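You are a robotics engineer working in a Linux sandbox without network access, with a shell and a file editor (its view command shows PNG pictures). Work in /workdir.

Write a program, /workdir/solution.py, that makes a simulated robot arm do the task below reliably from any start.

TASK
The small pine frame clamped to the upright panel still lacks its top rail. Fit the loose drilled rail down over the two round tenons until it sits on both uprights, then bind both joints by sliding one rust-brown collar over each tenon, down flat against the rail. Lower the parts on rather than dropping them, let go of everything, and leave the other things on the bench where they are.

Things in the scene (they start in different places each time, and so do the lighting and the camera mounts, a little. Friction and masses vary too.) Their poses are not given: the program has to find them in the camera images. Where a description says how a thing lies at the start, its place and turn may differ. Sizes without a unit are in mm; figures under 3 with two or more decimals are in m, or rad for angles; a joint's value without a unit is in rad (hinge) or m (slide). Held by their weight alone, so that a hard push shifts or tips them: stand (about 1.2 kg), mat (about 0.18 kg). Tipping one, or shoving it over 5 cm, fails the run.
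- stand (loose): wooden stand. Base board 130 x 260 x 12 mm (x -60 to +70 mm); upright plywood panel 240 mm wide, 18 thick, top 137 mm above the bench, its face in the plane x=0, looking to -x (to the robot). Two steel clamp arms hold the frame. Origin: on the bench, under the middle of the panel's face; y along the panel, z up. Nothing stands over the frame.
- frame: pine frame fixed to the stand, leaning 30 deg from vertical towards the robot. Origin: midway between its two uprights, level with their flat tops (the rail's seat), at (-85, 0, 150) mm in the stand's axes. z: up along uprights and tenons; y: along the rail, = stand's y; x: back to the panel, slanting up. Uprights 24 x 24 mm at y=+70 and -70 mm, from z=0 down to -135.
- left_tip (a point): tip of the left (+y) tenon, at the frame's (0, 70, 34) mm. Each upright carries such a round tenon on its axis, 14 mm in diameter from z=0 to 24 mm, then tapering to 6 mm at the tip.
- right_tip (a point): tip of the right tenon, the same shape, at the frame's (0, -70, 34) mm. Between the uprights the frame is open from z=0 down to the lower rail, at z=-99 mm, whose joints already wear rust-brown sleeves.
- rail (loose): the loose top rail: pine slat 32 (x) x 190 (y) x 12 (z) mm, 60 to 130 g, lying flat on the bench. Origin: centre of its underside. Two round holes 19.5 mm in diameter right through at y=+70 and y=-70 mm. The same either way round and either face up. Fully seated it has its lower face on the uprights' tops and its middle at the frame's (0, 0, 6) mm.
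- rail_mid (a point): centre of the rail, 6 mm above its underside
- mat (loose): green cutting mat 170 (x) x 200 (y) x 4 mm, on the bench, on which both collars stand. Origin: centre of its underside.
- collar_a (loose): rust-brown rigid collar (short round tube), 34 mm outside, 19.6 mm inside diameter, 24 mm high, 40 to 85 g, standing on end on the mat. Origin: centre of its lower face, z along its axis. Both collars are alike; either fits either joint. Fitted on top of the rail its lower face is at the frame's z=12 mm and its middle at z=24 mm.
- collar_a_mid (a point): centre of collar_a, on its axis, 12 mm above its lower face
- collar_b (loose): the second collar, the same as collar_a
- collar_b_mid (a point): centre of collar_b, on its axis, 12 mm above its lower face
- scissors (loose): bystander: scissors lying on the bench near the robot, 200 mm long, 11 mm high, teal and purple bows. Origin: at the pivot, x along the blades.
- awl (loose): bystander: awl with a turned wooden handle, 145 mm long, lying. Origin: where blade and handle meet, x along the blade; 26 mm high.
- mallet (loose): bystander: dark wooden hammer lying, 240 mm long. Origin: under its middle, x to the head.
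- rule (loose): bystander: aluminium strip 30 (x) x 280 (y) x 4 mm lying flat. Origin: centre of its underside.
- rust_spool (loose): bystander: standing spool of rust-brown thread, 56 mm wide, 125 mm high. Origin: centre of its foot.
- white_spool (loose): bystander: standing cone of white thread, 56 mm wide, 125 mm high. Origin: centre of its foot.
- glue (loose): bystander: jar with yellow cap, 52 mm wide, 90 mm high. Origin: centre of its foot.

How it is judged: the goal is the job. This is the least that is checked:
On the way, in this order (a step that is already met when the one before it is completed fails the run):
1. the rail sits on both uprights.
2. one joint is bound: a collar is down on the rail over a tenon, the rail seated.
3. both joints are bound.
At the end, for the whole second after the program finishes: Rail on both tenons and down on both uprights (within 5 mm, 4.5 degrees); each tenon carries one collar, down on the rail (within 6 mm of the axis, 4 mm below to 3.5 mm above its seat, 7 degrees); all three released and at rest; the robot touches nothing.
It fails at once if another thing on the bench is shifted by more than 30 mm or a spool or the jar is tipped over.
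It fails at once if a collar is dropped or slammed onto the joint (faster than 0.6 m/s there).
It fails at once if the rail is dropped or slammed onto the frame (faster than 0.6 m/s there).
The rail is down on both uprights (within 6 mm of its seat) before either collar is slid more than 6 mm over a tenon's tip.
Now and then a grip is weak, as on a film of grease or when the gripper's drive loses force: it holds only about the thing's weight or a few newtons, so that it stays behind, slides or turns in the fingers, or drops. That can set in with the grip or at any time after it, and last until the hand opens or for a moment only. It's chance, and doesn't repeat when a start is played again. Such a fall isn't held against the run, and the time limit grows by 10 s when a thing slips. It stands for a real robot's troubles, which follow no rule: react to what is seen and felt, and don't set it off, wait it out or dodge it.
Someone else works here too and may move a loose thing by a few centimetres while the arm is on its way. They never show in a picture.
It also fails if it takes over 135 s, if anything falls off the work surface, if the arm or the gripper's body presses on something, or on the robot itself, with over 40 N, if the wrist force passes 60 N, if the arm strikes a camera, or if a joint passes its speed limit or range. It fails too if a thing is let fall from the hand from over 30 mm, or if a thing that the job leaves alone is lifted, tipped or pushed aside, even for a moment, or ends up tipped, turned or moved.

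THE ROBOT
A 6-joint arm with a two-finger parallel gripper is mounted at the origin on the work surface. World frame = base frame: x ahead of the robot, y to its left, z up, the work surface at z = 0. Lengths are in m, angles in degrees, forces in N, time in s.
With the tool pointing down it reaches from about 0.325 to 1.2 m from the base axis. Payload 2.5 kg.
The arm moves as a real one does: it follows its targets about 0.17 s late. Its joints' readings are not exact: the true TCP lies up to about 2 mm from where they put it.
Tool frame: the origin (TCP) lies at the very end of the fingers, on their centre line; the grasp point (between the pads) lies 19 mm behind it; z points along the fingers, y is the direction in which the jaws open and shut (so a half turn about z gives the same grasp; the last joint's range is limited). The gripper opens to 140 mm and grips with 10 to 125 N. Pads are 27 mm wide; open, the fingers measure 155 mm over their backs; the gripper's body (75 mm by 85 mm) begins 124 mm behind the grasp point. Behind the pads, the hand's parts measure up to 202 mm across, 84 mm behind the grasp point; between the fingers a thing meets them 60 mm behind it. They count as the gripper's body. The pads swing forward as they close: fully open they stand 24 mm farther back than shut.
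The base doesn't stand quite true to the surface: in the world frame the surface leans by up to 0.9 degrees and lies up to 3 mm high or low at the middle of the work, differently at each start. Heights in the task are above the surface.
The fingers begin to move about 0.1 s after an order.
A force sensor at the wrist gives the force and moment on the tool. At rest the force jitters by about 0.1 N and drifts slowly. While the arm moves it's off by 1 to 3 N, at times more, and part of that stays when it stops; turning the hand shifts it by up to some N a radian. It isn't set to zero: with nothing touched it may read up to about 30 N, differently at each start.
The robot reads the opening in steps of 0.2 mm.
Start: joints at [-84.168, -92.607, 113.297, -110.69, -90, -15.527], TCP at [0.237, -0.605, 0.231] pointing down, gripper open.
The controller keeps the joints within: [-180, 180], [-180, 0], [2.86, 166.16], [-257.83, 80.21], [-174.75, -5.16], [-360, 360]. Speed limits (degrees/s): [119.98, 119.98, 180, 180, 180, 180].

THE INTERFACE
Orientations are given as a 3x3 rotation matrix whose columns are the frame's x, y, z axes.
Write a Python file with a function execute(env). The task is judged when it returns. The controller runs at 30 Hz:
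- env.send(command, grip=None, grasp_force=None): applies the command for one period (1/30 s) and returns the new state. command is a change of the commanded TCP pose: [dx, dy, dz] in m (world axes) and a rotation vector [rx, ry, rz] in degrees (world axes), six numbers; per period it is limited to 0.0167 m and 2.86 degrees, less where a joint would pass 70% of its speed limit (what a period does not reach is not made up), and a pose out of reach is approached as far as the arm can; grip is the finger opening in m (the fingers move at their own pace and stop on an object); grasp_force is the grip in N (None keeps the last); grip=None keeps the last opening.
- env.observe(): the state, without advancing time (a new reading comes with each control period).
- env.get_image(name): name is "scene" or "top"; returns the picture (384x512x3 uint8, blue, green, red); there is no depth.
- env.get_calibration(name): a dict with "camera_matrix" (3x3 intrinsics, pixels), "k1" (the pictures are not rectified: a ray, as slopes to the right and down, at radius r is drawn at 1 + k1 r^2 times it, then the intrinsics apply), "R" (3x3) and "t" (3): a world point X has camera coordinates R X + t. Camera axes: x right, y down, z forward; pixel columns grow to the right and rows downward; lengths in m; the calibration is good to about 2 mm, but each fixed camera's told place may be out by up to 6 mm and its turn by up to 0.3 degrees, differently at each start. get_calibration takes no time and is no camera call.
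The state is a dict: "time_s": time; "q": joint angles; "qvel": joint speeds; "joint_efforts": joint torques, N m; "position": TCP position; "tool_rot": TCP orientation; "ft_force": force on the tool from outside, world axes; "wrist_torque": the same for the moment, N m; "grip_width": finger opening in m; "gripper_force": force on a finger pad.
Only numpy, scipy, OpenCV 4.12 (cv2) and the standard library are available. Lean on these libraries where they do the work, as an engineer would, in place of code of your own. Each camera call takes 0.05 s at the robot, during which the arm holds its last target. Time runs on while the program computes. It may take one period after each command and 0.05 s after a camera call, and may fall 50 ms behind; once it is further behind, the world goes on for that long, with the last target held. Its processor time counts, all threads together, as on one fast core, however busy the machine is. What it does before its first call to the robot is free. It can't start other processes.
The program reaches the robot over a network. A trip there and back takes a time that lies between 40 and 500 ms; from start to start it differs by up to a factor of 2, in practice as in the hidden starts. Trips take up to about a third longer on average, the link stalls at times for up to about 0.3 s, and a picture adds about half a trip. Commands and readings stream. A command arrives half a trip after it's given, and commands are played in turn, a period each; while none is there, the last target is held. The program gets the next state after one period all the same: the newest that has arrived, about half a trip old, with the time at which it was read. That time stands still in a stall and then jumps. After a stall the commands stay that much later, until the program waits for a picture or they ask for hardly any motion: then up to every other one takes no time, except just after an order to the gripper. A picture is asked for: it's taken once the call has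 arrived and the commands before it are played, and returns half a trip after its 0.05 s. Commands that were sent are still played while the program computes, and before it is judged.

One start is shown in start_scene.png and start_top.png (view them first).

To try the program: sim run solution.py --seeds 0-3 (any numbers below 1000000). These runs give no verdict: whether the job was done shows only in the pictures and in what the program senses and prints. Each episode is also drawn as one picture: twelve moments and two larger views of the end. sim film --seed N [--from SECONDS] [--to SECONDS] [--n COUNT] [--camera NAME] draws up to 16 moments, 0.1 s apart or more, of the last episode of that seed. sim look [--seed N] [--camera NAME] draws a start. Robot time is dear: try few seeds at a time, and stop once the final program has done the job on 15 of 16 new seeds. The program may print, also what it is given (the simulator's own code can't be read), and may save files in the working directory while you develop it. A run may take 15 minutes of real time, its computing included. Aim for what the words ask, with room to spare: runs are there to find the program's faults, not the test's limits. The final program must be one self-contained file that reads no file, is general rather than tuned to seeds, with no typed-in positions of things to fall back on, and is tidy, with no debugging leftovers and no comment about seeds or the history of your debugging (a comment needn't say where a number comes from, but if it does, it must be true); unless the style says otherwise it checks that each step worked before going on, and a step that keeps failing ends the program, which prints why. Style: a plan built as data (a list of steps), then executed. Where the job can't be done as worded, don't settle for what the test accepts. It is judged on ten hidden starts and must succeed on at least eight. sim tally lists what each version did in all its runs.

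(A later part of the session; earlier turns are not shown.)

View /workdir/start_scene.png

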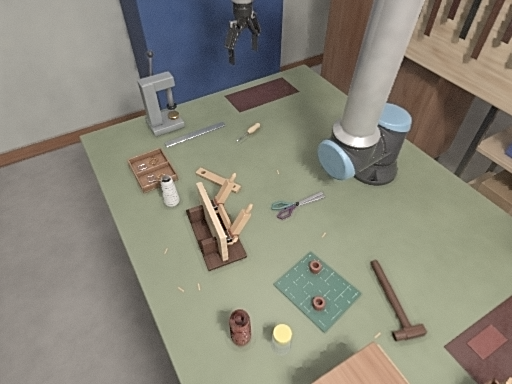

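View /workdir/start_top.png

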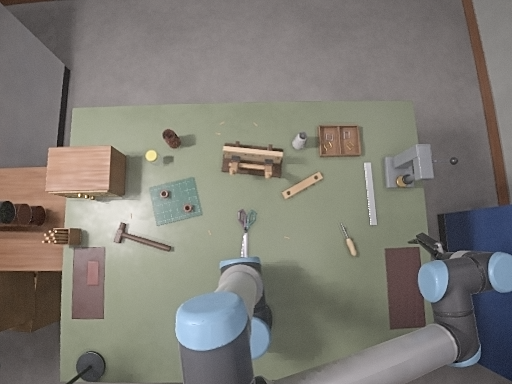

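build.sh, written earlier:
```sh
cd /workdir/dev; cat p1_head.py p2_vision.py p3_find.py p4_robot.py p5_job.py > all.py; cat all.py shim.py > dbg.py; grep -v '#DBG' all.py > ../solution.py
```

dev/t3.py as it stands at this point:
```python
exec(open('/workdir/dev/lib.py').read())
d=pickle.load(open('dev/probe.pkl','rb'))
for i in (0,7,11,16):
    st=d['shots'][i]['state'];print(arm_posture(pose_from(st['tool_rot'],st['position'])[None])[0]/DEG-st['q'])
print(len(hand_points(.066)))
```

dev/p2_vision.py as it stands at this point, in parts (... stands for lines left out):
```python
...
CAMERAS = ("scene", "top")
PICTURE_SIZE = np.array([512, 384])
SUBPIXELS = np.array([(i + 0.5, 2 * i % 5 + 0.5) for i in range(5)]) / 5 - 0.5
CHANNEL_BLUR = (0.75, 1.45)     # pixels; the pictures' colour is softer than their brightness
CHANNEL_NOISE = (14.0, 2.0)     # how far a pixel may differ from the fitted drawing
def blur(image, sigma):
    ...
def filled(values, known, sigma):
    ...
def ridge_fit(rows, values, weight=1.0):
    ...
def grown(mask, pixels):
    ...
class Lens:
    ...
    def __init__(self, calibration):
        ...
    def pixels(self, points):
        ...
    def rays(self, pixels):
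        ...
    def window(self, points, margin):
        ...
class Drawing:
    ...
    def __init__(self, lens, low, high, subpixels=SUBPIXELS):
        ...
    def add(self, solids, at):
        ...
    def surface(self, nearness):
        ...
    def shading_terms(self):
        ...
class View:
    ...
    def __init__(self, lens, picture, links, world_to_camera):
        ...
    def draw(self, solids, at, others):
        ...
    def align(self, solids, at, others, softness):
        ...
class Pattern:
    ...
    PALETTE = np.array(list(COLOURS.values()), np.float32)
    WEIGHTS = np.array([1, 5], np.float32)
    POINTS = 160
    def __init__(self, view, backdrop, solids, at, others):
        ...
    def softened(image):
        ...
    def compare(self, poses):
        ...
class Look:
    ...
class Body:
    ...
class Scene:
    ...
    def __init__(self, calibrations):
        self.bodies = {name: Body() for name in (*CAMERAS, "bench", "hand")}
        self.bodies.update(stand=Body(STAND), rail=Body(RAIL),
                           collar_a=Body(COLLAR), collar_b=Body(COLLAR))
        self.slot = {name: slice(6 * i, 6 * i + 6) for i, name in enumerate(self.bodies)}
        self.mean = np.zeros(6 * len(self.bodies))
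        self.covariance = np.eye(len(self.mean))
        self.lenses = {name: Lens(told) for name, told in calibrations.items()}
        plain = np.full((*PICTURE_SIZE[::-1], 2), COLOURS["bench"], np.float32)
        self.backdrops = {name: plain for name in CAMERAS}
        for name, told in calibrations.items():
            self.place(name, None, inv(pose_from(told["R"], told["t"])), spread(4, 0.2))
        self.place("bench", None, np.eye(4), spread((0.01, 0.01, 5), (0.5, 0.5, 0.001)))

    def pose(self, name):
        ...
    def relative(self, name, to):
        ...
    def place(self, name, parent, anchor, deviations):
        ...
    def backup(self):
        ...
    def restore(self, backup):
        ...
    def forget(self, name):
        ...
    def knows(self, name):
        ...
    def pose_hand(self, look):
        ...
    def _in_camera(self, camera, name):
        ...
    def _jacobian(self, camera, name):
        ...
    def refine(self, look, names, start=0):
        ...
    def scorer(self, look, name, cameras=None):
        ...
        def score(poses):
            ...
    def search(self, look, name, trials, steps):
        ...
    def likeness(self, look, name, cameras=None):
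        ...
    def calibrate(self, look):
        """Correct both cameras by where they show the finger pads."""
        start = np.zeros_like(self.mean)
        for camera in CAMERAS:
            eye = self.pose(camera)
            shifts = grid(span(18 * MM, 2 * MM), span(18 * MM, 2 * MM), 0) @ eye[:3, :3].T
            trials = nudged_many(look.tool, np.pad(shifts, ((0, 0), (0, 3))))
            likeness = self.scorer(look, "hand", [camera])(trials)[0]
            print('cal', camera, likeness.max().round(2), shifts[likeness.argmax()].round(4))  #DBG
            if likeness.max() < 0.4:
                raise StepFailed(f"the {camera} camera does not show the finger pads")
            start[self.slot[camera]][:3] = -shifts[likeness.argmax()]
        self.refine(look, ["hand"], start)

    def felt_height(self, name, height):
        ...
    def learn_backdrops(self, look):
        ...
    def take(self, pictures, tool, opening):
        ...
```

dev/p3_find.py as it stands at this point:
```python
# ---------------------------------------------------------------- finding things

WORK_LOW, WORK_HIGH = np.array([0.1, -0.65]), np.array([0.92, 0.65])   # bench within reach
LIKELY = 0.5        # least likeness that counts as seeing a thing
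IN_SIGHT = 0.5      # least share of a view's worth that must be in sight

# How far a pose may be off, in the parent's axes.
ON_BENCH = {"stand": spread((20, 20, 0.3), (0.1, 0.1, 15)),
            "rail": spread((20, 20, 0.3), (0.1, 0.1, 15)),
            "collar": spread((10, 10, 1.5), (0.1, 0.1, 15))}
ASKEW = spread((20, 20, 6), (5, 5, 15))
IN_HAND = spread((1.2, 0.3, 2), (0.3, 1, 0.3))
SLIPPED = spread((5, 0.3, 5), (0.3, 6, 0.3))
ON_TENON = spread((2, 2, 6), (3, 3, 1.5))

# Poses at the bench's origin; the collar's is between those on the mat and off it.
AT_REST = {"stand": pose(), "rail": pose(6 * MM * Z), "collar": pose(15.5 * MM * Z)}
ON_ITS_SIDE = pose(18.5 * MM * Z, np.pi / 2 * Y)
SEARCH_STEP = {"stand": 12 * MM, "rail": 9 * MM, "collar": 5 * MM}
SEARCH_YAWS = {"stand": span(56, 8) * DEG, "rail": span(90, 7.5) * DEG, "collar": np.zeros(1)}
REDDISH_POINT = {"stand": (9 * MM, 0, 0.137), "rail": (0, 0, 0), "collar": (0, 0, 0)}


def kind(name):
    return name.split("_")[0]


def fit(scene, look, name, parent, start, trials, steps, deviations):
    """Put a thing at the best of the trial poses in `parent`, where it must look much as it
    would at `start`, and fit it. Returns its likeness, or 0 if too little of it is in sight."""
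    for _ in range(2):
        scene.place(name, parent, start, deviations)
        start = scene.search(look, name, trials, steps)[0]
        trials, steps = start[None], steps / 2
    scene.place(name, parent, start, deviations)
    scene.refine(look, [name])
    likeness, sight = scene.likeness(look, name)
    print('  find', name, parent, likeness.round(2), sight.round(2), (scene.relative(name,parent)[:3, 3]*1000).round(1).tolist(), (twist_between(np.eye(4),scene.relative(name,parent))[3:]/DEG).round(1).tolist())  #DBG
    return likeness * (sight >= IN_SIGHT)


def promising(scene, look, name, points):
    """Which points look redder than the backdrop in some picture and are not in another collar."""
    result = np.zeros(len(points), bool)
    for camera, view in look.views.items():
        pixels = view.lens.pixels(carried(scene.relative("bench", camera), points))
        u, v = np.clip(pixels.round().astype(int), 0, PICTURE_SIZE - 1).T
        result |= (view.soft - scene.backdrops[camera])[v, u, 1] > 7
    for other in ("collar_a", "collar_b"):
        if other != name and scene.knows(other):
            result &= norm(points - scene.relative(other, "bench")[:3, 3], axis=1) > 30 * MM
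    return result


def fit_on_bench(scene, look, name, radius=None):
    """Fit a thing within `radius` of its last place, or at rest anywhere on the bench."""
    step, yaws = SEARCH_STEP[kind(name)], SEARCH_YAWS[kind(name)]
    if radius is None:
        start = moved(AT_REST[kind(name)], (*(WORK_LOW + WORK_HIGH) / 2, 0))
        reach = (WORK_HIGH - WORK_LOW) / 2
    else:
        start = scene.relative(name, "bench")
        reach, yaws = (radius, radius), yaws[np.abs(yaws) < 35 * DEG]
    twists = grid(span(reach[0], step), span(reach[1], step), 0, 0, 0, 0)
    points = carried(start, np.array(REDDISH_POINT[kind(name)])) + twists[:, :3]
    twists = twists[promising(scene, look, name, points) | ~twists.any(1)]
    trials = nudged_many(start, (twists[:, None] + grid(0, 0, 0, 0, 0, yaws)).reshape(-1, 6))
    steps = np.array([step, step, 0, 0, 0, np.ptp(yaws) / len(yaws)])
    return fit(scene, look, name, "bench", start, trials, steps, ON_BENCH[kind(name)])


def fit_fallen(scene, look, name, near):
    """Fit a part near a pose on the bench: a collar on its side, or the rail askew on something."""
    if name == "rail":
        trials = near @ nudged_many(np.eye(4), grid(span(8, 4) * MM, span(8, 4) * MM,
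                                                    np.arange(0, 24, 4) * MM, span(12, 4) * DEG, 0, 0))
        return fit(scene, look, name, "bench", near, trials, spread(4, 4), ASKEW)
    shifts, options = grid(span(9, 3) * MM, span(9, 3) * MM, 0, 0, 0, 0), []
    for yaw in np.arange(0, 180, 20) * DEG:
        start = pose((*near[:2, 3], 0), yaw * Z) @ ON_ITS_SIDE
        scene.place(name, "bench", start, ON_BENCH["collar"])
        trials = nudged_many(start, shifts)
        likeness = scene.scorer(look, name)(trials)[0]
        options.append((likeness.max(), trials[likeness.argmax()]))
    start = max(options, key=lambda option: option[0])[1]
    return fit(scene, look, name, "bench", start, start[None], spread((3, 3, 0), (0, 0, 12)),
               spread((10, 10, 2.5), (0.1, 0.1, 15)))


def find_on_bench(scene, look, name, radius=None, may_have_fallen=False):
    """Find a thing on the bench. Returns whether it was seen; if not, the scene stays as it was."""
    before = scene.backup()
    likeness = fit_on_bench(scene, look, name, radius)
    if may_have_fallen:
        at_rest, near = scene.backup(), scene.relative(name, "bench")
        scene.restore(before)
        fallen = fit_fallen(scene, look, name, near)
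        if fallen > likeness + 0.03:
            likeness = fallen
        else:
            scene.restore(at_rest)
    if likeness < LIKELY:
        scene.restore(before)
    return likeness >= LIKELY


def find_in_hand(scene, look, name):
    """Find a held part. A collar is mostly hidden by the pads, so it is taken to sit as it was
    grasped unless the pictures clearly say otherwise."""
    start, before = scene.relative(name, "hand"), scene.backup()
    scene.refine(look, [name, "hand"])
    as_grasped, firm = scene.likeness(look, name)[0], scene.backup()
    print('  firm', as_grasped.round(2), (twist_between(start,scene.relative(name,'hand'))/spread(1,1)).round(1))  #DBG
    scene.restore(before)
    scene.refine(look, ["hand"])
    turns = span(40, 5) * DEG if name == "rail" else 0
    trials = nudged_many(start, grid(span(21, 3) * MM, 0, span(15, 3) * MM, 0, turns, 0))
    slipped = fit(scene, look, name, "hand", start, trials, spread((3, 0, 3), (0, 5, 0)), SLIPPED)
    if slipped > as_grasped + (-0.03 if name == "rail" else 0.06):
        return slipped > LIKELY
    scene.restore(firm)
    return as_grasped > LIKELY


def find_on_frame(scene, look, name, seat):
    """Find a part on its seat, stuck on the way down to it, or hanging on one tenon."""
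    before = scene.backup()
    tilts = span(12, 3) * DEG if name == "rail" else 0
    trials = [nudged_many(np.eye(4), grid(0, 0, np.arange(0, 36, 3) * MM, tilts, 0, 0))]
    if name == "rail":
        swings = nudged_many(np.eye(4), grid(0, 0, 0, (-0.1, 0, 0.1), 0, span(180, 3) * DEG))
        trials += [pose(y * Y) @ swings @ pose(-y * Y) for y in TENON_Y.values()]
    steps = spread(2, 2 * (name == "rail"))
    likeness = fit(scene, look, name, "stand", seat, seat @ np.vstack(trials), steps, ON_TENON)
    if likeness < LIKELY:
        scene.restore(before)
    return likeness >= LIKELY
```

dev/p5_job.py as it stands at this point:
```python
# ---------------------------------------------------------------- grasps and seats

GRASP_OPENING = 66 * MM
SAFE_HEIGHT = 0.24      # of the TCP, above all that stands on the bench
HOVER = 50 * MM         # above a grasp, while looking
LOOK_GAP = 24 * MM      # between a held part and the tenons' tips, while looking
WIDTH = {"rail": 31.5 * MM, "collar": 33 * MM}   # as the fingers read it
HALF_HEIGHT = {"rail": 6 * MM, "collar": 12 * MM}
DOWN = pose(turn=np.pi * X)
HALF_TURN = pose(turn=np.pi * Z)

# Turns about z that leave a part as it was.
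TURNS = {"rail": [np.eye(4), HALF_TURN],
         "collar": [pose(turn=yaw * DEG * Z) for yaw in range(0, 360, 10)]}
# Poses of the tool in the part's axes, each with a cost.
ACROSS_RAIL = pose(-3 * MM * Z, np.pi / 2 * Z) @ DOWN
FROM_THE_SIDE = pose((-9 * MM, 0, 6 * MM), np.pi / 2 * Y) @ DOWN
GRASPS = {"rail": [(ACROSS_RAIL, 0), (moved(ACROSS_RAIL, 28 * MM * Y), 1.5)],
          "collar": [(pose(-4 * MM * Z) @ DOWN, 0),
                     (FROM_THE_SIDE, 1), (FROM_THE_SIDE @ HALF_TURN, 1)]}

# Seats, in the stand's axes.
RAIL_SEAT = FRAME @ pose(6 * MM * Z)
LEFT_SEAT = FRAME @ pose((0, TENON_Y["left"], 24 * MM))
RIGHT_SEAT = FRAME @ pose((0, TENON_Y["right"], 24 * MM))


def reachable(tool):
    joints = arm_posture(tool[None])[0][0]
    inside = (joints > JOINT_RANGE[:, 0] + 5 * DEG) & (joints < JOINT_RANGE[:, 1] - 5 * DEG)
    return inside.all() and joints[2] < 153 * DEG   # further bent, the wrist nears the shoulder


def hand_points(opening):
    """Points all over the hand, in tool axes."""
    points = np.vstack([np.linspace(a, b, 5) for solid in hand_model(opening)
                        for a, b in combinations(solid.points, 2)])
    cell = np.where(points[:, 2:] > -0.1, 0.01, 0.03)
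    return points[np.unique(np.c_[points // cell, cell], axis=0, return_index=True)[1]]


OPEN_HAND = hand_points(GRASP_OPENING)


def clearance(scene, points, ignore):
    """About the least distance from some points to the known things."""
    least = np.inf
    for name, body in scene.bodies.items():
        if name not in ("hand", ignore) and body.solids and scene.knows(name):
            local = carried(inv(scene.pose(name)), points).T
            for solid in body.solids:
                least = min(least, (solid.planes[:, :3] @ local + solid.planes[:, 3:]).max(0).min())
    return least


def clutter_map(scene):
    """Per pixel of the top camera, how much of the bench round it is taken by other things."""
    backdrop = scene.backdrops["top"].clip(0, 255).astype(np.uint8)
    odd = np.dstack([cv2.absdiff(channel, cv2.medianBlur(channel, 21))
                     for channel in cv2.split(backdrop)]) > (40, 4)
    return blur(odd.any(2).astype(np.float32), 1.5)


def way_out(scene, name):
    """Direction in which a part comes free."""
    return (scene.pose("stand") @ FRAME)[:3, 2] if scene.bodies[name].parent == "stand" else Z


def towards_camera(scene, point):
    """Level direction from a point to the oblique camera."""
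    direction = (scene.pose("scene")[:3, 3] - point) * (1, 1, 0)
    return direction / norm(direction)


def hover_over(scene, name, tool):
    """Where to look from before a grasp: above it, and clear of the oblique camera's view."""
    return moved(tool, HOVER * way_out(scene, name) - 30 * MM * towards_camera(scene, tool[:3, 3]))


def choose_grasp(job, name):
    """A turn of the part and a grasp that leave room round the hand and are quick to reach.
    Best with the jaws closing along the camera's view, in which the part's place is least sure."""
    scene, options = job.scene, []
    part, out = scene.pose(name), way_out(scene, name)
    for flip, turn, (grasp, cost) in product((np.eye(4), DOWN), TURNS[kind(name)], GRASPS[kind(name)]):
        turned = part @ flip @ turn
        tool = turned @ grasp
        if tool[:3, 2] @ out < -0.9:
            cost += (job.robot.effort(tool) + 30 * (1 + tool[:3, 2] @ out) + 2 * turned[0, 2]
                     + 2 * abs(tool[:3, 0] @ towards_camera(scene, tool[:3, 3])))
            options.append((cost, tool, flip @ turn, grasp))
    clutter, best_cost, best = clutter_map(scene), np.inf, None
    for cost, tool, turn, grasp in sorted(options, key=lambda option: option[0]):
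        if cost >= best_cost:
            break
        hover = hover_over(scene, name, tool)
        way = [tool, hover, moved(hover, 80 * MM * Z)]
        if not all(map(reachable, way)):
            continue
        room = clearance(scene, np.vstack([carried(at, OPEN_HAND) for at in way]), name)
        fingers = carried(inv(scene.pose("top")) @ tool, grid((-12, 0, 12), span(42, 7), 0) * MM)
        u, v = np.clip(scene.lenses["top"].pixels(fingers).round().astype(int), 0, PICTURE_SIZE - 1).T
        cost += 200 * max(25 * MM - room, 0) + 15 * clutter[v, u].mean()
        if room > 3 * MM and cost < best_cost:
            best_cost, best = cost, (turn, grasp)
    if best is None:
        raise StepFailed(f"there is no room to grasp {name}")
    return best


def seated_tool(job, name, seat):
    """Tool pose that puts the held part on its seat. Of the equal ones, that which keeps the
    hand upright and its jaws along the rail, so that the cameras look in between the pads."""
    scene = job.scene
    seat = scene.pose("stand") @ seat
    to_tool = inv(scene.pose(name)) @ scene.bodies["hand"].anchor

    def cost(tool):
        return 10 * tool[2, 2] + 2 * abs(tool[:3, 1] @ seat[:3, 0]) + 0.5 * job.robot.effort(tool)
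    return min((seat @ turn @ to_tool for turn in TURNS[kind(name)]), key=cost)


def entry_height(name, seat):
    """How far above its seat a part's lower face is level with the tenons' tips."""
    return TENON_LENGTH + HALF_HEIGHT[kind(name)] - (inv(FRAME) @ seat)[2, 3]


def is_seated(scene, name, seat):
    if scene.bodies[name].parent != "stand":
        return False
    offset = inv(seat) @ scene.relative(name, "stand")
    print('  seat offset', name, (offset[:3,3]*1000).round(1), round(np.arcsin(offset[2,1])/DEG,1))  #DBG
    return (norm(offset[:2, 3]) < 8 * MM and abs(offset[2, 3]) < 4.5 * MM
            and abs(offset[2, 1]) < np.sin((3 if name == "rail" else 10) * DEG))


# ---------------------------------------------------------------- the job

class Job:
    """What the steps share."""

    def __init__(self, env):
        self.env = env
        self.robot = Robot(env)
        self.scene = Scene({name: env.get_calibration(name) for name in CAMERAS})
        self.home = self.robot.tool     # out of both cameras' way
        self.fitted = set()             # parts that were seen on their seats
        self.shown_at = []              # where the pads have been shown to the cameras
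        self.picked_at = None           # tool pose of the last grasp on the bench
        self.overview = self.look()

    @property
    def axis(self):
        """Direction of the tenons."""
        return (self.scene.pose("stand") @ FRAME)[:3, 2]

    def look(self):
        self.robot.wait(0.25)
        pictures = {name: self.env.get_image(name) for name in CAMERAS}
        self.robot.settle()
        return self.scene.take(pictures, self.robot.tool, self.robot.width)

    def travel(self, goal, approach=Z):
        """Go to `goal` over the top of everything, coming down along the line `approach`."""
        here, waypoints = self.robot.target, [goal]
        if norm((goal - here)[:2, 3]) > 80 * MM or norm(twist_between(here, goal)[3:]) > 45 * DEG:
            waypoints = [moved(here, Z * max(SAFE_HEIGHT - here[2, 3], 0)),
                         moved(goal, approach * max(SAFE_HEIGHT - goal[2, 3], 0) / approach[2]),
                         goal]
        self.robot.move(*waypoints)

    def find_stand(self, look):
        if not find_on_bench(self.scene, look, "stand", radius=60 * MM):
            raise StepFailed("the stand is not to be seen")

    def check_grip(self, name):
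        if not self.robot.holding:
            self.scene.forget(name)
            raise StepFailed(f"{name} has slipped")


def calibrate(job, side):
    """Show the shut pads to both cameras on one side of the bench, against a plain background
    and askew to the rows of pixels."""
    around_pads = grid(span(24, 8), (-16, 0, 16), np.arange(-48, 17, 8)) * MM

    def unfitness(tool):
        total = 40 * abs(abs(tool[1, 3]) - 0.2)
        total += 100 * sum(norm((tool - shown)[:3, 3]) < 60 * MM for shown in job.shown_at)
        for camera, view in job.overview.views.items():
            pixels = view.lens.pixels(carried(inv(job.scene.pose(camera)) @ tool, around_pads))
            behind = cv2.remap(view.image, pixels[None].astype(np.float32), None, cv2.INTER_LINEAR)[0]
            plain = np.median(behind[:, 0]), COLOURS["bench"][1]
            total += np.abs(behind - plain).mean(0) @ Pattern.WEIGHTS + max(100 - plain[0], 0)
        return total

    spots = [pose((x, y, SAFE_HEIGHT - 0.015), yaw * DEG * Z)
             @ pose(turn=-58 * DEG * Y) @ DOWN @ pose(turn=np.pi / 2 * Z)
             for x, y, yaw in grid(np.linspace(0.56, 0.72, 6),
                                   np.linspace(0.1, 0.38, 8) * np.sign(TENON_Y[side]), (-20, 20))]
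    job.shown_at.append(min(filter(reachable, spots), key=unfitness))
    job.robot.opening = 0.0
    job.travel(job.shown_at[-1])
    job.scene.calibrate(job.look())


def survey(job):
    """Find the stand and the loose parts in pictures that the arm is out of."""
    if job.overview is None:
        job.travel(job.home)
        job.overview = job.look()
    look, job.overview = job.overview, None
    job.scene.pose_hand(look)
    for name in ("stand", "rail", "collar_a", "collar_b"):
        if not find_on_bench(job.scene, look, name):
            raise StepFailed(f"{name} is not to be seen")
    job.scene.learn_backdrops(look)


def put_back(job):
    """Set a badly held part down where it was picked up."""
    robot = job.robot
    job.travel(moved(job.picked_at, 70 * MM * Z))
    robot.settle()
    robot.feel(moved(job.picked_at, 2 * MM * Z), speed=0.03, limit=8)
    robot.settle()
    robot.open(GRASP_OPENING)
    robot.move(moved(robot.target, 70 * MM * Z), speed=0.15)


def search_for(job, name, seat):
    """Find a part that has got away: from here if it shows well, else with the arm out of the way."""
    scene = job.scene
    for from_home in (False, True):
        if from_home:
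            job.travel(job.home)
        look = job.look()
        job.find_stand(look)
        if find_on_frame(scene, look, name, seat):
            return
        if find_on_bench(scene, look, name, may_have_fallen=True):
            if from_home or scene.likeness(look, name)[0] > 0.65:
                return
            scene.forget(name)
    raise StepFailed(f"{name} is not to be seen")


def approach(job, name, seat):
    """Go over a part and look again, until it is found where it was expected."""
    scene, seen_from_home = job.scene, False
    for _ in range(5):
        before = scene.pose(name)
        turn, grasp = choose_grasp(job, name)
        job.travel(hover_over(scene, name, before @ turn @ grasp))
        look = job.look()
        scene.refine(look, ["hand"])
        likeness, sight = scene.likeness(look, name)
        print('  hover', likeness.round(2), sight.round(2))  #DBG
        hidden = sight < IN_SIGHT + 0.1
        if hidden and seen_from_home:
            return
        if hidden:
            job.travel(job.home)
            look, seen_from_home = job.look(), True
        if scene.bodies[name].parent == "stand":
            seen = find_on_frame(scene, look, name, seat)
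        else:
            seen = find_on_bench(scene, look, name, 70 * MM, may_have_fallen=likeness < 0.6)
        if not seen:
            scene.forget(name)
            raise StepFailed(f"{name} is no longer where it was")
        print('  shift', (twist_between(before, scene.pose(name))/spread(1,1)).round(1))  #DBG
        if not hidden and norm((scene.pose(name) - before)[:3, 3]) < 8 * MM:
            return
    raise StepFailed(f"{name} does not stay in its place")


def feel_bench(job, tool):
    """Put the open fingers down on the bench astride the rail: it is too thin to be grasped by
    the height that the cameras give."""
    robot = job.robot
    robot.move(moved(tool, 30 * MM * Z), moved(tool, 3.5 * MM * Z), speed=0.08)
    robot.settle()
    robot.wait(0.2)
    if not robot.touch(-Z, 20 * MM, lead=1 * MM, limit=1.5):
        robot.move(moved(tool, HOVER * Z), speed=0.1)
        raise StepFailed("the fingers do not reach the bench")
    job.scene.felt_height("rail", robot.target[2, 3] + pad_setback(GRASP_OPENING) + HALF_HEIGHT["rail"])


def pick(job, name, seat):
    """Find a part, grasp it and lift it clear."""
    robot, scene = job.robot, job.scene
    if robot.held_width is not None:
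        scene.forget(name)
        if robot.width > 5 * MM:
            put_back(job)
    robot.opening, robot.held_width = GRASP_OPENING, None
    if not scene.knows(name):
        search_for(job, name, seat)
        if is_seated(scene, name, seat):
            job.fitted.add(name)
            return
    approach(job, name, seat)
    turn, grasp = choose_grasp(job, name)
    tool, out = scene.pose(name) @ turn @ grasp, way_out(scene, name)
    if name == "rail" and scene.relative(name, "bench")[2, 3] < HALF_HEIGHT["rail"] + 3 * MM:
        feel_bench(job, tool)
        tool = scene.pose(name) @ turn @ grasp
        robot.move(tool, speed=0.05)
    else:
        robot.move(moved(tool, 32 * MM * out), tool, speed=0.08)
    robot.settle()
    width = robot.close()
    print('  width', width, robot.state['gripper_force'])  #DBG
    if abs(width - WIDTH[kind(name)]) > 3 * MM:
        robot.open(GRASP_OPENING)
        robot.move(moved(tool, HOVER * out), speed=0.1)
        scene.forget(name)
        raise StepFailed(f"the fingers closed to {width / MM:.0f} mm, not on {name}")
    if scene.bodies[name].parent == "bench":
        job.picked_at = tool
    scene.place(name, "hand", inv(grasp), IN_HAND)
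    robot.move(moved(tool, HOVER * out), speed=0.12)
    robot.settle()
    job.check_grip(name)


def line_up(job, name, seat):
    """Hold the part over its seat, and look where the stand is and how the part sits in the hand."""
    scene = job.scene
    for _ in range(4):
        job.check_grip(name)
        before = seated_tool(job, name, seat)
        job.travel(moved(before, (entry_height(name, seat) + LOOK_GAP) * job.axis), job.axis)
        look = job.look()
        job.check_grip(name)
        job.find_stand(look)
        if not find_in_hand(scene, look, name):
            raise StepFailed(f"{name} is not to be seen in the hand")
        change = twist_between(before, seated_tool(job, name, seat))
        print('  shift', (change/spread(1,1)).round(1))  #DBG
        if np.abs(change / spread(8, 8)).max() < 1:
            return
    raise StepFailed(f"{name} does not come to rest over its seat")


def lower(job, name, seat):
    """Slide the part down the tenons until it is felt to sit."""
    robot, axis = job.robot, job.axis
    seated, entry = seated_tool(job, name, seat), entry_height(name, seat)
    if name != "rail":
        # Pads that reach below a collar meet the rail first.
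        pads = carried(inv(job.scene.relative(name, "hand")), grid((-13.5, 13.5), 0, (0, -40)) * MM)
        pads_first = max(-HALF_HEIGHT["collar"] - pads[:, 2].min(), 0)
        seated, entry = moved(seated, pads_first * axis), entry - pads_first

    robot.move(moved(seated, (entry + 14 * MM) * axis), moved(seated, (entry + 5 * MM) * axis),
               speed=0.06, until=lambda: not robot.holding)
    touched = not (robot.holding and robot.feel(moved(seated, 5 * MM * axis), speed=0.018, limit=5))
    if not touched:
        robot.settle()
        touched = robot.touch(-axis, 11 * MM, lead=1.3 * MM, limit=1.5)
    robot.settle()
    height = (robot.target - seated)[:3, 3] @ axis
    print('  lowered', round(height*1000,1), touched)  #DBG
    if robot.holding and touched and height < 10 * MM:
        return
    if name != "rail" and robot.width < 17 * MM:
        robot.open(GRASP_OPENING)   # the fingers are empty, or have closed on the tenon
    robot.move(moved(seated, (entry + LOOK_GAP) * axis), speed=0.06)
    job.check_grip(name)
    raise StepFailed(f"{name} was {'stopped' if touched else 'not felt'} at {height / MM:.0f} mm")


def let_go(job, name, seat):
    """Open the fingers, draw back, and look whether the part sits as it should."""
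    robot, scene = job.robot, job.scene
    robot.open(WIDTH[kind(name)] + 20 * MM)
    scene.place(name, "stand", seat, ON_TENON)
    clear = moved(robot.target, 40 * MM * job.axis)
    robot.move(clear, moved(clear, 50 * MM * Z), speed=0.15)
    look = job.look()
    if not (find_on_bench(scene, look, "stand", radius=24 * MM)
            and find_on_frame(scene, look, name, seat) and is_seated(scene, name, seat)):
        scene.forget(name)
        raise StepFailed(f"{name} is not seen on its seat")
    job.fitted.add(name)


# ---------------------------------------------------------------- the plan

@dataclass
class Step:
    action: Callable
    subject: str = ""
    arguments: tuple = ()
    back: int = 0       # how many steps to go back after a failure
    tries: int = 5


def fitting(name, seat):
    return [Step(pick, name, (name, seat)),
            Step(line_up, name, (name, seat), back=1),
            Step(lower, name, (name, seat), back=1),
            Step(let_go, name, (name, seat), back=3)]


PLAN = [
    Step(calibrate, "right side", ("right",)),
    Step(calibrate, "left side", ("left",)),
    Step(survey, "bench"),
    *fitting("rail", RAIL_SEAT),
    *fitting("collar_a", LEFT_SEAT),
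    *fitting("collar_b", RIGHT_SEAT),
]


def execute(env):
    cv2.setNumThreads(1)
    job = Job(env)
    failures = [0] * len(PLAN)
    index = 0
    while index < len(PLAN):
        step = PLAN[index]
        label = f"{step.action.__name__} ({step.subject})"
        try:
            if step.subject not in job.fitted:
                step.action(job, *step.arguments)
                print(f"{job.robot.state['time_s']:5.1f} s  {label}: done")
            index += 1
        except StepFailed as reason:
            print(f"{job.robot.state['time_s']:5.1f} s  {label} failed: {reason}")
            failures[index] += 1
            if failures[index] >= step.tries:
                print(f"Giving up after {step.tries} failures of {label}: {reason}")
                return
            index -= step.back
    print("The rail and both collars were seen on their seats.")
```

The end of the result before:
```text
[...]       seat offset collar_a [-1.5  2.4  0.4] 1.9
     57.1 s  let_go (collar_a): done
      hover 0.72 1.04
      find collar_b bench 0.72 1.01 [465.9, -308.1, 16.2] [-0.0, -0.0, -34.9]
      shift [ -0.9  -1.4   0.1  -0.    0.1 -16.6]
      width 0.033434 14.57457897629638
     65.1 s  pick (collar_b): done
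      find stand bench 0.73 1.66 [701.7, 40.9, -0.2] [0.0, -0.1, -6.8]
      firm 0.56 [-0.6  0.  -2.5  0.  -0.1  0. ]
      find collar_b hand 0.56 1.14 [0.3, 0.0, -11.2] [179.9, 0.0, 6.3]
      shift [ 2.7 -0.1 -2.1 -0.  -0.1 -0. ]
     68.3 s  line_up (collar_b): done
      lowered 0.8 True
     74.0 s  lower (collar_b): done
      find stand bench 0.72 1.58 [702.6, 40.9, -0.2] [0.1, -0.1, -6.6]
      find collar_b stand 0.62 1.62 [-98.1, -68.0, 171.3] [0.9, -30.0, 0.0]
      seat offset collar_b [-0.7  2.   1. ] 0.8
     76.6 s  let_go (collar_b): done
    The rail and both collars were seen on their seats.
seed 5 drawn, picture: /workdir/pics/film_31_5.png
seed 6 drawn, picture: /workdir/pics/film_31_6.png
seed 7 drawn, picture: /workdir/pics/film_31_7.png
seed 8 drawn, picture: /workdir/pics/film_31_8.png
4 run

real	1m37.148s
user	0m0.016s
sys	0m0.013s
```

```bash
cd /workdir; python3 - <<'E'
exec(open('/workdir/dev/lib.py').read())
T=[]
cal,looks,log=load('0.4709')
for L in looks[1:4]:
    sc,l=revive(cal,L);T+=[overlay(sc,l,L['pics'],c,'hand',50,6,(0,0,-.02)) for c in CAMERAS]
cal,looks,log=load('0.4568')
for L in looks:
    if 15<L['t']<18 or 24<L['t']<35 or 51<L['t']<53:
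        sc,l=revive(cal,L);T+=[overlay(sc,l,L['pics'],c,'rail',75,4) for c in CAMERAS]
sheet(T,6,'dev/a.png')
E
cat > dev/lat.py <<'E'
import sys
exec(open('/workdir/dev/lib.py').read())
for tag in sys.argv[1:]:
    cal,looks,log=load(tag);out=[]
    for a,b in zip(looks,looks[1:]):
        held=[n for n in ('rail','collar_a','collar_b') if a['after'][2][n][0]=='hand']
        if not held: continue
        S=[s for T,g,s in log if a['t']<s['time_s']<b['t'] and g==0]
        if len(S)<60: continue
        sc,l=revive(cal,a);F=(sc.pose('stand')@FRAME)[:3,:3]
        f=np.array([F.T@s['ft_force'] for s in S]);m=np.array([F.T@s['wrist_torque'] for s in S]);f-=f[:3].mean(0);m-=m[:3].mean(0)
        f=uniform_filter1d(f,3,axis=0);k=np.argmax(f[40:,2]>1.5)+40-8
        j=np.argmax(norm(m[:k,:2],axis=1));out.append('%s lat(%.1f,%.1f) peak %.0f'%(held[0],-m[j,1]/.3,m[j,0]/.3,norm(f,axis=1).max()))
    print(tag,out)
E
python3 dev/lat.py 0.4479 0.4739 0.4743 0.4321 0.4878 0.4568 0.4709 0.4550
```

View /workdir/dev/a.png

```text
0.4479 ['rail lat(-0.1,0.0) peak 12', 'collar_a lat(0.1,0.1) peak 11', 'collar_b lat(0.1,0.1) peak 11']
0.4739 ['rail lat(0.0,0.1) peak 20', 'collar_a lat(-0.1,-0.0) peak 13', 'collar_b lat(0.1,0.0) peak 14']
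0.4743 ['rail lat(-0.0,0.1) peak 12', 'collar_a lat(0.1,0.1) peak 10', 'collar_b lat(0.0,0.1) peak 12']
0.4321 ['rail lat(0.0,0.1) peak 12', 'collar_a lat(-0.1,-0.0) peak 10', 'collar_b lat(0.0,-0.1) peak 10']
0.4878 ['rail lat(-0.0,-0.1) peak 2', 'collar_a lat(0.1,0.0) peak 4', 'collar_b lat(-0.1,-0.0) peak 9']
0.4568 ['rail lat(0.0,-0.1) peak 7', 'collar_a lat(-0.0,0.1) peak 9', 'collar_b lat(0.1,0.0) peak 10']
0.4709 ['rail lat(0.0,0.2) peak 10', 'collar_a lat(0.1,0.0) peak 8', 'collar_b lat(0.1,0.0) peak 8']
0.4550 ['rail lat(-0.0,-0.2) peak 6', 'collar_a lat(0.1,0.1) peak 3', 'collar_b lat(-0.1,0.0) peak 8']
```

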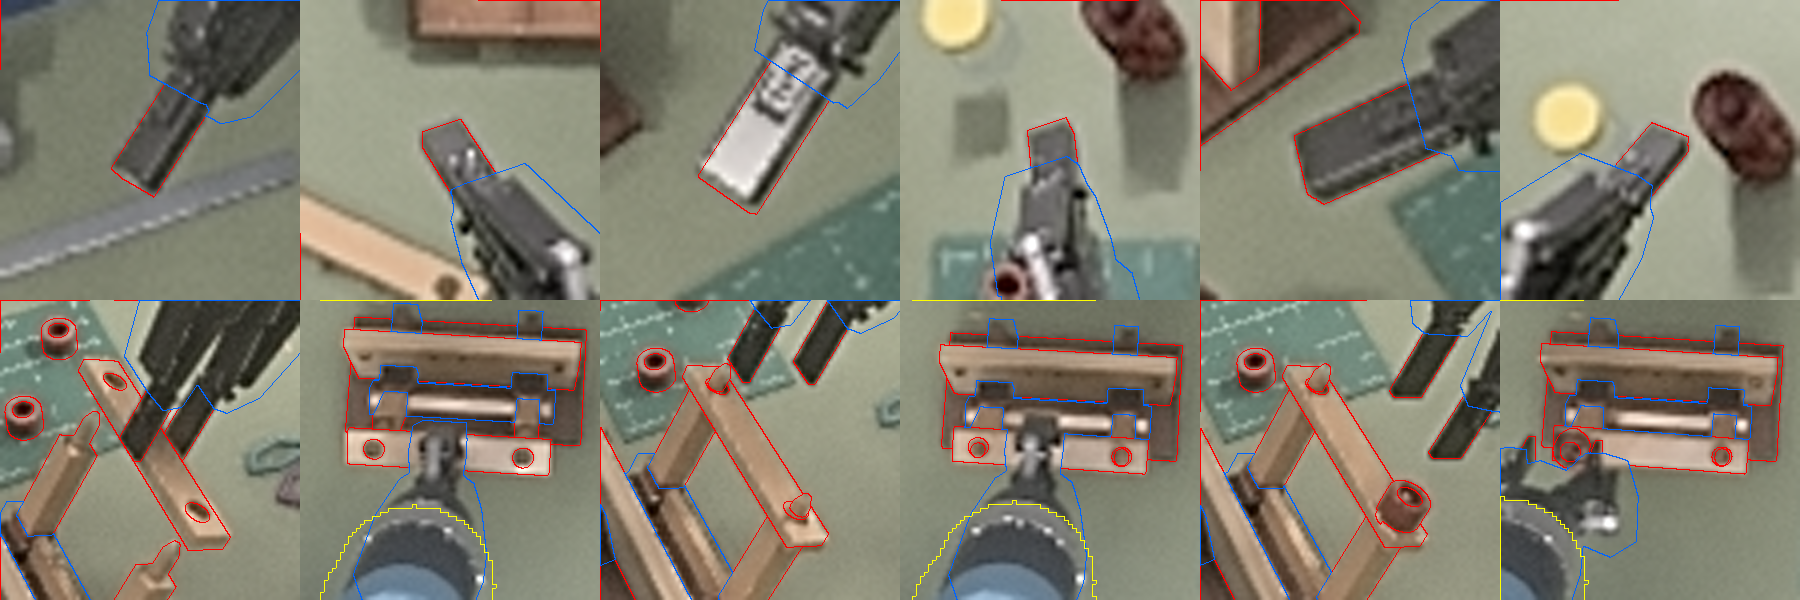

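```bash
cd /workdir; python3 - <<'E'
exec(open('/workdir/dev/ed.py').read())
edit('p2_vision.py','(*CAMERAS, "bench", "hand")}','(*CAMERAS, "bench", "frame", "hand")}',
'''(0.5, 0.5, 0.001)))
''','''(0.5, 0.5, 0.001)))
        self.place("frame", "stand", FRAME, spread(0.01, 0.001))
''','if likeness.max() < 0.4:','if likeness.max() < 0.55:')
edit('p3_find.py','ON_TENON = spread((2, 2, 6), (3, 3, 1.5))','ON_TENON = spread((1.5, 1.5, 3), 1.5)',
'(1.2, 0.3, 2)','(1.2, 0.3, 1.3)',
'np.arange(0, 36, 3) * MM, tilts','np.arange(0, 36, 4) * MM, tilts',
'span(12, 3) * DEG if name','span(12, 4) * DEG if name',
'''    steps = spread(2, 2 * (name == "rail"))
    likeness = fit(scene, look, name, "stand", seat,''','''    steps = spread(1, 1) * (name == "rail")
    likeness = fit(scene, look, name, "frame", seat,''')
edit('p5_job.py',"# Seats, in the stand's axes.","# Seats, in the frame's axes.",
'RAIL_SEAT = FRAME @ ','RAIL_SEAT = ','LEFT_SEAT = FRAME @ ','LEFT_SEAT = ','RIGHT_SEAT = FRAME @ ','RIGHT_SEAT = ',
'return (scene.pose("stand") @ FRAME)[:3, 2] if scene.bodies[name].parent == "stand" else Z','return scene.pose("frame")[:3, 2] if scene.bodies[name].parent == "frame" else Z',
'seat = scene.pose("stand") @ seat','seat = scene.pose("frame") @ seat',
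'(inv(FRAME) @ seat)[2, 3]','seat[2, 3]',
'parent != "stand"','parent != "frame"','inv(seat) @ scene.relative(name, "stand")','inv(seat) @ scene.relative(name, "frame")',
'abs(offset[2, 3]) < 4.5 * MM','abs(offset[2, 3]) < 5 * MM','(3 if name','(4 if name',
'return (self.scene.pose("stand") @ FRAME)[:3, 2]','return self.scene.pose("frame")[:3, 2]',
'if scene.bodies[name].parent == "stand":','if scene.bodies[name].parent == "frame":',
'scene.place(name, "stand", seat','scene.place(name, "frame", seat')
E
sh dev/build.sh; grep -n '"stand"' dev/p5_job.py
cat > dev/stage.py <<'E'

import os
def spill(job,name,seat,where,yaw,tilt):
    """Staged fault: leave the held part somewhere else, perhaps tipped over."""
    r=job.robot;sc=job.scene
    base=sc.pose('bench')@pose((*where,0),yaw*DEG*Z)
    t=base@pose((0,0,.028 if tilt else .018),-tilt*DEG*Y)@DOWN
    t=min([t,t@HALF_TURN],key=r.effort)
    job.travel(moved(t,.04*Z));r.move(t,speed=.08);r.settle();r.opening=.06;r.wait(.8)
    r.move(moved(t,.08*Z),speed=.1);r.opening=0;r.wait(.5)
    print('SPILLED',where,yaw)
def once(f):
    done=[]
    def staged(*a):
        if not done: done.append(1);f(*a)
    return staged
def stage(name,seat,where,yaw,tilt):
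    i=[k for k,s in enumerate(PLAN) if s.action is line_up and s.subject==name][0]
    g=once(spill);orig=PLAN[i].action
    def line_up2(job,*a):
        g(job,name,seat,where,yaw,tilt);orig(job,*a)
    PLAN[i].action=line_up2
E
(cat dev/all.py dev/stage.py; echo "stage('collar_a',LEFT_SEAT,(.52,-.2),-20,68); stage('collar_b',RIGHT_SEAT,(.50,-.38),50,68)"; cat dev/shim.py) > dev/s1.py
(cat dev/all.py dev/stage.py; echo "stage('rail',RAIL_SEAT,(.42,-.2),25,0); stage('collar_a',LEFT_SEAT,(.42,.3),100,68)"; cat dev/shim.py) > dev/s2.py
sim run dev/s1.py --seeds 1 > dev/o1.txt & sleep 1; sim run dev/s2.py --seeds 5 > dev/o2.txt; wait; cat dev/o1.txt dev/o2.txt | grep -v -e 'cal ' -e firm
```

```text
173:        if not find_on_bench(self.scene, look, "stand", radius=60 * MM):
214:    for name in ("stand", "rail", "collar_a", "collar_b"):
384:    if not (find_on_bench(scene, look, "stand", radius=24 * MM)
seed 1: ran (131.32 s, 12.32 s of it while the program computed)
  peaks (forces smoothed over 0.04 s; joint_speed as a share of its limit): {'wrist_N': 30.86, 'joint_speed': 0.51}
  printed:
    tag 0.4479
      4.1 s  calibrate (right side): done
      7.9 s  calibrate (left side): done
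      find stand bench 0.76 2.0 [697.2, 45.4, 0.0] [-0.0, 0.0, 10.3]
      find rail bench 0.82 1.99 [524.9, -277.0, 6.0] [0.0, 0.0, -0.9]
      find collar_a bench 0.73 2.0 [498.2, 216.2, 15.8] [-0.0, 0.0, -10.3]
      find collar_b bench 0.75 2.0 [575.0, 312.6, 15.7] [0.0, -0.0, -10.5]
      7.9 s  survey (bench): done
      hover 0.73 1.09
      find rail bench 0.73 1.09 [525.2, -278.7, 6.0] [0.0, 0.0, -0.6]
      shift [ 0.2 -1.8 -0.   0.   0.   0.4]
      bench error 3.6
      width 0.031144 15.045163482427597
     23.8 s  pick (rail): done
      find stand bench 0.7 1.78 [697.1, 46.7, 0.0] [-0.0, 0.0, 10.3]
      find rail hand 0.7 1.65 [-1.6, -0.0, -2.5] [127.1, 127.2, -0.0]
      shift [ 0.4 -1.3  0.6 -0.1 -0.2 -0.1]
     26.9 s  line_up (rail): done
      lowered 0.2 True
     33.6 s  lower (rail): done
      find stand bench 0.71 1.7 [697.9, 46.0, 0.0] [-0.0, 0.0, 10.3]
      find rail frame 0.7 1.58 [-0.8, 0.2, 7.6] [-0.4, 1.6, 0.6]
      seat offset rail [-0.8  0.2  1.6] -0.4
     36.1 s  let_go (rail): done
      hover 0.72 0.94
      find collar_a bench 0.72 0.94 [498.3, 216.3, 15.5] [-0.0, 0.0, -2.6]
      shift [-0.3  0.  -0.1  0.1  0.   7.7]
      width 0.03206 15.539196850731969
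     43.4 s  pick (collar_a): done
     43.4 s  line_up2 (collar_a) failed: the way leads out of the arm's reach
      find stand bench 0.73 1.77 [698.6, 45.2, -0.0] [0.0, 0.0, 10.3]
      find collar_a frame 0.13 1.99 [-0.6, 69.7, 56.0] [0.0, -0.1, 0.0]
      find collar_a bench 0.67 0.75 [497.9, 215.9, 15.6] [-0.0, 0.0, 1.7]
      find collar_a bench 0.7 0.78 [499.8, 216.8, 18.8] [-22.3, 88.0, 22.3]
      hover 0.73 0.96
      find collar_a bench 0.73 0.94 [498.0, 216.1, 15.6] [-0.0, 0.0, 12.4]
      shift [ 0.1  0.2  0.   0.1  0.  10.7]
      width 0.032289 15.452591255307198
     56.6 s  pick (collar_a): done
      find stand bench 0.69 1.71 [698.1, 46.3, -0.0] [-0.0, 0.0, 10.3]
      find collar_a hand 0.67 1.19 [-0.0, -0.0, -5.9] [-180.0, 0.0, -3.0]
      shift [ 0.7  1.4 -1.2 -0.1  0.1 -0.1]
     59.9 s  line_up2 (collar_a): done
      lowered 1.0 True
     65.7 s  lower (collar_a): done
      find stand bench 0.7 1.65 [698.9, 45.9, -0.0] [-0.0, 0.0, 10.0]
      find collar_a frame 0.6 1.4 [-0.5, 70.0, 26.0] [-1.1, -0.4, -0.1]
      seat offset collar_a [-0.5  0.   2. ] -1.1
     68.1 s  let_go (collar_a): done
      hover 0.75 0.84
      find collar_b bench 0.77 0.83 [575.2, 312.4, 15.6] [-0.0, -0.0, -20.3]
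      shift [-0.1 -0.1 -0.  -0.1 -0.  -9.6]
      width 0.03206 15.430982150137424
     75.6 s  pick (collar_b) failed: collar_b has slipped
      find stand bench 0.75 1.59 [699.5, 45.7, -0.0] [-0.0, 0.0, 10.2]
      find collar_b frame 0.03 1.97 [-0.4, -70.6, 33.3] [0.6, 0.4, 0.6]
      find collar_b bench 0.46 0.28 [731.1, 9.5, 15.6] [0.0, 0.0, -1.4]
      find collar_b bench 0.35 0.38 [729.5, 10.2, 18.7] [-10.7, 89.5, 10.7]
      find stand bench 0.74 1.72 [698.8, 45.6, -0.0] [-0.0, 0.0, 10.2]
      find collar_b frame 0.02 1.99 [-1.3, -71.0, 58.1] [0.2, -0.3, -0.1]
      find collar_b bench 0.83 2.0 [574.2, 311.9, 15.6] [-0.0, -0.0, -12.3]
      find collar_b bench 0.8 2.0 [574.8, 312.6, 19.1] [-26.1, 87.2, 26.1]
      hover 0.77 0.83
      find collar_b bench 0.77 0.83 [573.9, 311.6, 15.6] [-0.0, -0.0, -11.9]
      shift [-0.3 -0.2 -0.   0.   0.   0.4]
      width 0.031831 15.378921017982066
     92.6 s  pick (collar_b): done
    SPILLED (0.5, -0.38) 50
     99.6 s  line_up2 (collar_b) failed: collar_b has slipped
      find stand bench 0.75 1.53 [699.5, 45.6, -0.0] [-0.0, 0.0, 10.2]
      find collar_b frame 0.04 1.97 [0.2, -70.9, 33.0] [0.4, 0.5, 0.5]
      find collar_b bench 0.75 2.0 [491.6, -391.8, 16.6] [0.0, -0.0, 6.8]
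      find collar_b bench 0.83 2.0 [492.0, -390.6, 17.3] [-38.6, 83.9, 38.6]
      hover 0.8 1.0
      find collar_b bench 0.8 1.0 [491.9, -390.5, 17.3] [-37.1, 84.3, 37.1]
      shift [-0.1  0.2 -0.  -0.  -0.  -1.9]
      width 0.031831 15.544917173101567
    118.8 s  pick (collar_b): done
      find stand bench 0.63 1.28 [698.3, 45.8, -0.0] [-0.0, 0.0, 9.8]
      find collar_b hand 0.62 0.5 [-4.3, -0.0, -6.2] [0.0, 87.7, 0.0]
      shift [ 1.6  2.4 -0.7 -0.4  2.3 -0.4]
    122.1 s  line_up2 (collar_b): done
      lowered 1.4 True
    127.0 s  lower (collar_b): done
      find stand bench 0.62 1.27 [698.4, 45.9, -0.0] [-0.0, 0.0, 9.8]
      find collar_b frame 0.6 0.75 [0.1, -69.9, 23.2] [-0.8, -0.7, -0.6]
      seat offset collar_b [ 0.1  0.1 -0.8] -0.8
    129.4 s  let_go (collar_b): done
    The rail and both collars were seen on their seats.
seed 1 drawn, picture: /workdir/pics/film_32_1.png
1 run
seed 5: stopped at 155.01 s: out of time (155.01 s, 10.81 s of it while the program computed)
  peaks (forces smoothed over 0.04 s; joint_speed as a share of its limit): {'wrist_N': 34.8, 'joint_speed': 0.51}
  printed:
    tag 0.4878
      5.5 s  calibrate (right side): done
      9.1 s  calibrate (left side): done
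      find stand bench 0.78 2.0 [638.9, 8.0, -0.0] [0.0, -0.0, -5.0]
      find rail bench 0.81 2.0 [487.8, 308.0, 6.0] [0.0, 0.0, -7.3]
      find collar_a bench 0.78 2.0 [393.5, -340.2, 15.1] [0.0, -0.0, -8.2]
      find collar_b bench 0.78 2.0 [486.4, -273.7, 15.3] [0.0, 0.0, -14.4]
      9.1 s  survey (bench): done
      hover 0.64 0.94
      find rail bench 0.63 0.95 [487.9, 307.6, 6.0] [0.0, 0.0, -7.3]
      shift [ 0.2 -0.4 -0.1  0.   0.   0. ]
      bench error 2.7
      width 0.031144 14.924803376197815
     26.8 s  pick (rail): done
    SPILLED (0.42, -0.2) 25
     33.5 s  line_up2 (rail) failed: rail has slipped
      find stand bench 0.74 2.0 [639.0, 8.8, -0.0] [-0.0, -0.0, -5.0]
      find rail frame 0.27 1.86 [-52.4, -115.5, 1.2] [-6.6, 2.0, 129.4]
      find rail bench 0.83 1.81 [420.7, -200.4, 6.0] [0.0, -0.0, -64.7]
      find rail bench 0.83 1.85 [419.8, -197.4, 17.7] [4.0, 7.4, -64.6]
      hover 0.81 1.11
      find rail bench 0.81 1.08 [420.8, -201.2, 6.1] [-0.0, 0.0, -64.1]
      shift [ 0.1 -0.8 -0.1  0.   0.   0.6]
      bench error 3.1
      width 0.031144 15.704038008516363
     60.7 s  pick (rail): done
      find stand bench 0.75 1.81 [639.3, 9.4, -0.0] [0.0, -0.0, -5.1]
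      find rail hand 0.76 1.63 [-5.0, -0.0, -2.9] [-125.4, -126.1, 3.3]
      shift [ 0.2 -4.5 -0.1  2.4 -0.2  1.7]
     64.4 s  line_up2 (rail): done
      lowered 0.9 True
     70.9 s  lower (rail): done
      find stand bench 0.78 1.7 [639.4, 9.2, -0.1] [0.0, -0.0, -4.8]
      find rail frame 0.77 1.56 [-1.5, -0.3, 6.4] [0.4, 1.4, -0.2]
      seat offset rail [-1.5 -0.3  0.4] 0.3
     73.9 s  let_go (rail): done
      hover 0.82 0.98
      find collar_a bench 0.82 0.98 [395.1, -338.1, 14.8] [-0.0, 0.0, -17.4]
      shift [ 0.5  0.2 -0.1 -0.   0.1 -9.4]
      width 0.033205 14.55459942755624
     82.7 s  pick (collar_a): done
    SPILLED (0.42, 0.3) 100
     89.8 s  line_up2 (collar_a) failed: collar_a has slipped
      find stand bench 0.78 1.68 [639.4, 9.2, -0.1] [0.0, -0.0, -4.9]
      find collar_a frame 0.0 2.0 [-0.6, 70.1, 56.7] [0.2, 0.1, 0.0]
      find collar_a bench 0.69 2.0 [427.5, 291.0, 15.0] [-0.0, -0.0, -16.4]
      find collar_a bench 0.75 2.0 [426.7, 291.7, 16.6] [-76.4, 64.4, 76.4]
      hover 0.72 1.35
      find collar_a bench 0.72 1.43 [428.8, 289.3, 16.2] [-63.9, 72.6, 63.9]
      shift [  2.1  -2.4  -0.4  -0.1   0.1 -17. ]
      width 0.037098 14.572124078949855
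    110.3 s  pick (collar_a) failed: the fingers closed to 37 mm, not on collar_a
      find stand bench 0.76 1.68 [639.4, 9.2, -0.1] [0.0, -0.0, -4.9]
      find collar_a frame 0.16 1.99 [0.5, 70.7, 37.1] [0.6, 1.5, 0.7]
      find collar_a bench 0.66 1.11 [433.3, 288.9, 15.5] [-0.0, -0.0, 30.7]
      find collar_a bench 0.71 1.14 [433.4, 291.0, 18.6] [-61.4, 74.0, 61.4]
      hover 0.67 1.12
      find collar_a bench 0.66 1.13 [433.5, 290.8, 18.7] [-58.3, 75.6, 58.3]
      shift [ 0.1 -0.3  0.1 -0.   0.  -4.1]
      width 0.031831 15.784237819025293
    119.6 s  pick (collar_a): done
      find stand bench 0.66 0.69 [638.6, 8.5, -0.1] [0.0, -0.0, -5.2]
      find collar_a hand 0.74 1.19 [-2.5, 0.0, -7.9] [0.0, 86.4, 0.0]
      shift [ 1.7 -0.7 -1.   0.   0.3 -0.3]
    123.7 s  line_up2 (collar_a): done
      lowered -2.8 True
    131.3 s  lower (collar_a): done
      find stand bench 0.68 0.77 [639.2, 8.9, -0.1] [0.0, -0.0, -5.3]
      find collar_a frame 0.73 1.37 [-1.6, 70.3, 23.1] [0.0, -0.2, 0.1]
      seat offset collar_a [-1.6  0.3 -0.9] 0.0
    134.4 s  let_go (collar_a): done
      hover 0.81 0.97
      find collar_b bench 0.81 0.96 [488.2, -272.3, 14.8] [-0.0, 0.0, -28.4]
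      shift [  0.8  -0.8  -0.1  -0.    0.1 -14. ]
      width 0.03206 15.383278856534162
    143.0 s  pick (collar_b): done
      find stand bench 0.77 1.64 [639.7, 9.4, -0.1] [0.0, -0.1, -4.9]
      find collar_b hand 0.66 1.34 [-1.8, -0.0, -2.6] [180.0, 0.0, 1.9]
      shift [ 0.  -0.6  0.3  0.   0.1  0.4]
    146.3 s  line_up (collar_b): done
      lowered 2.3 True
    152.2 s  lower (collar_b): done
seed 5 drawn, picture: /workdir/pics/film_33_5.png
1 run
```

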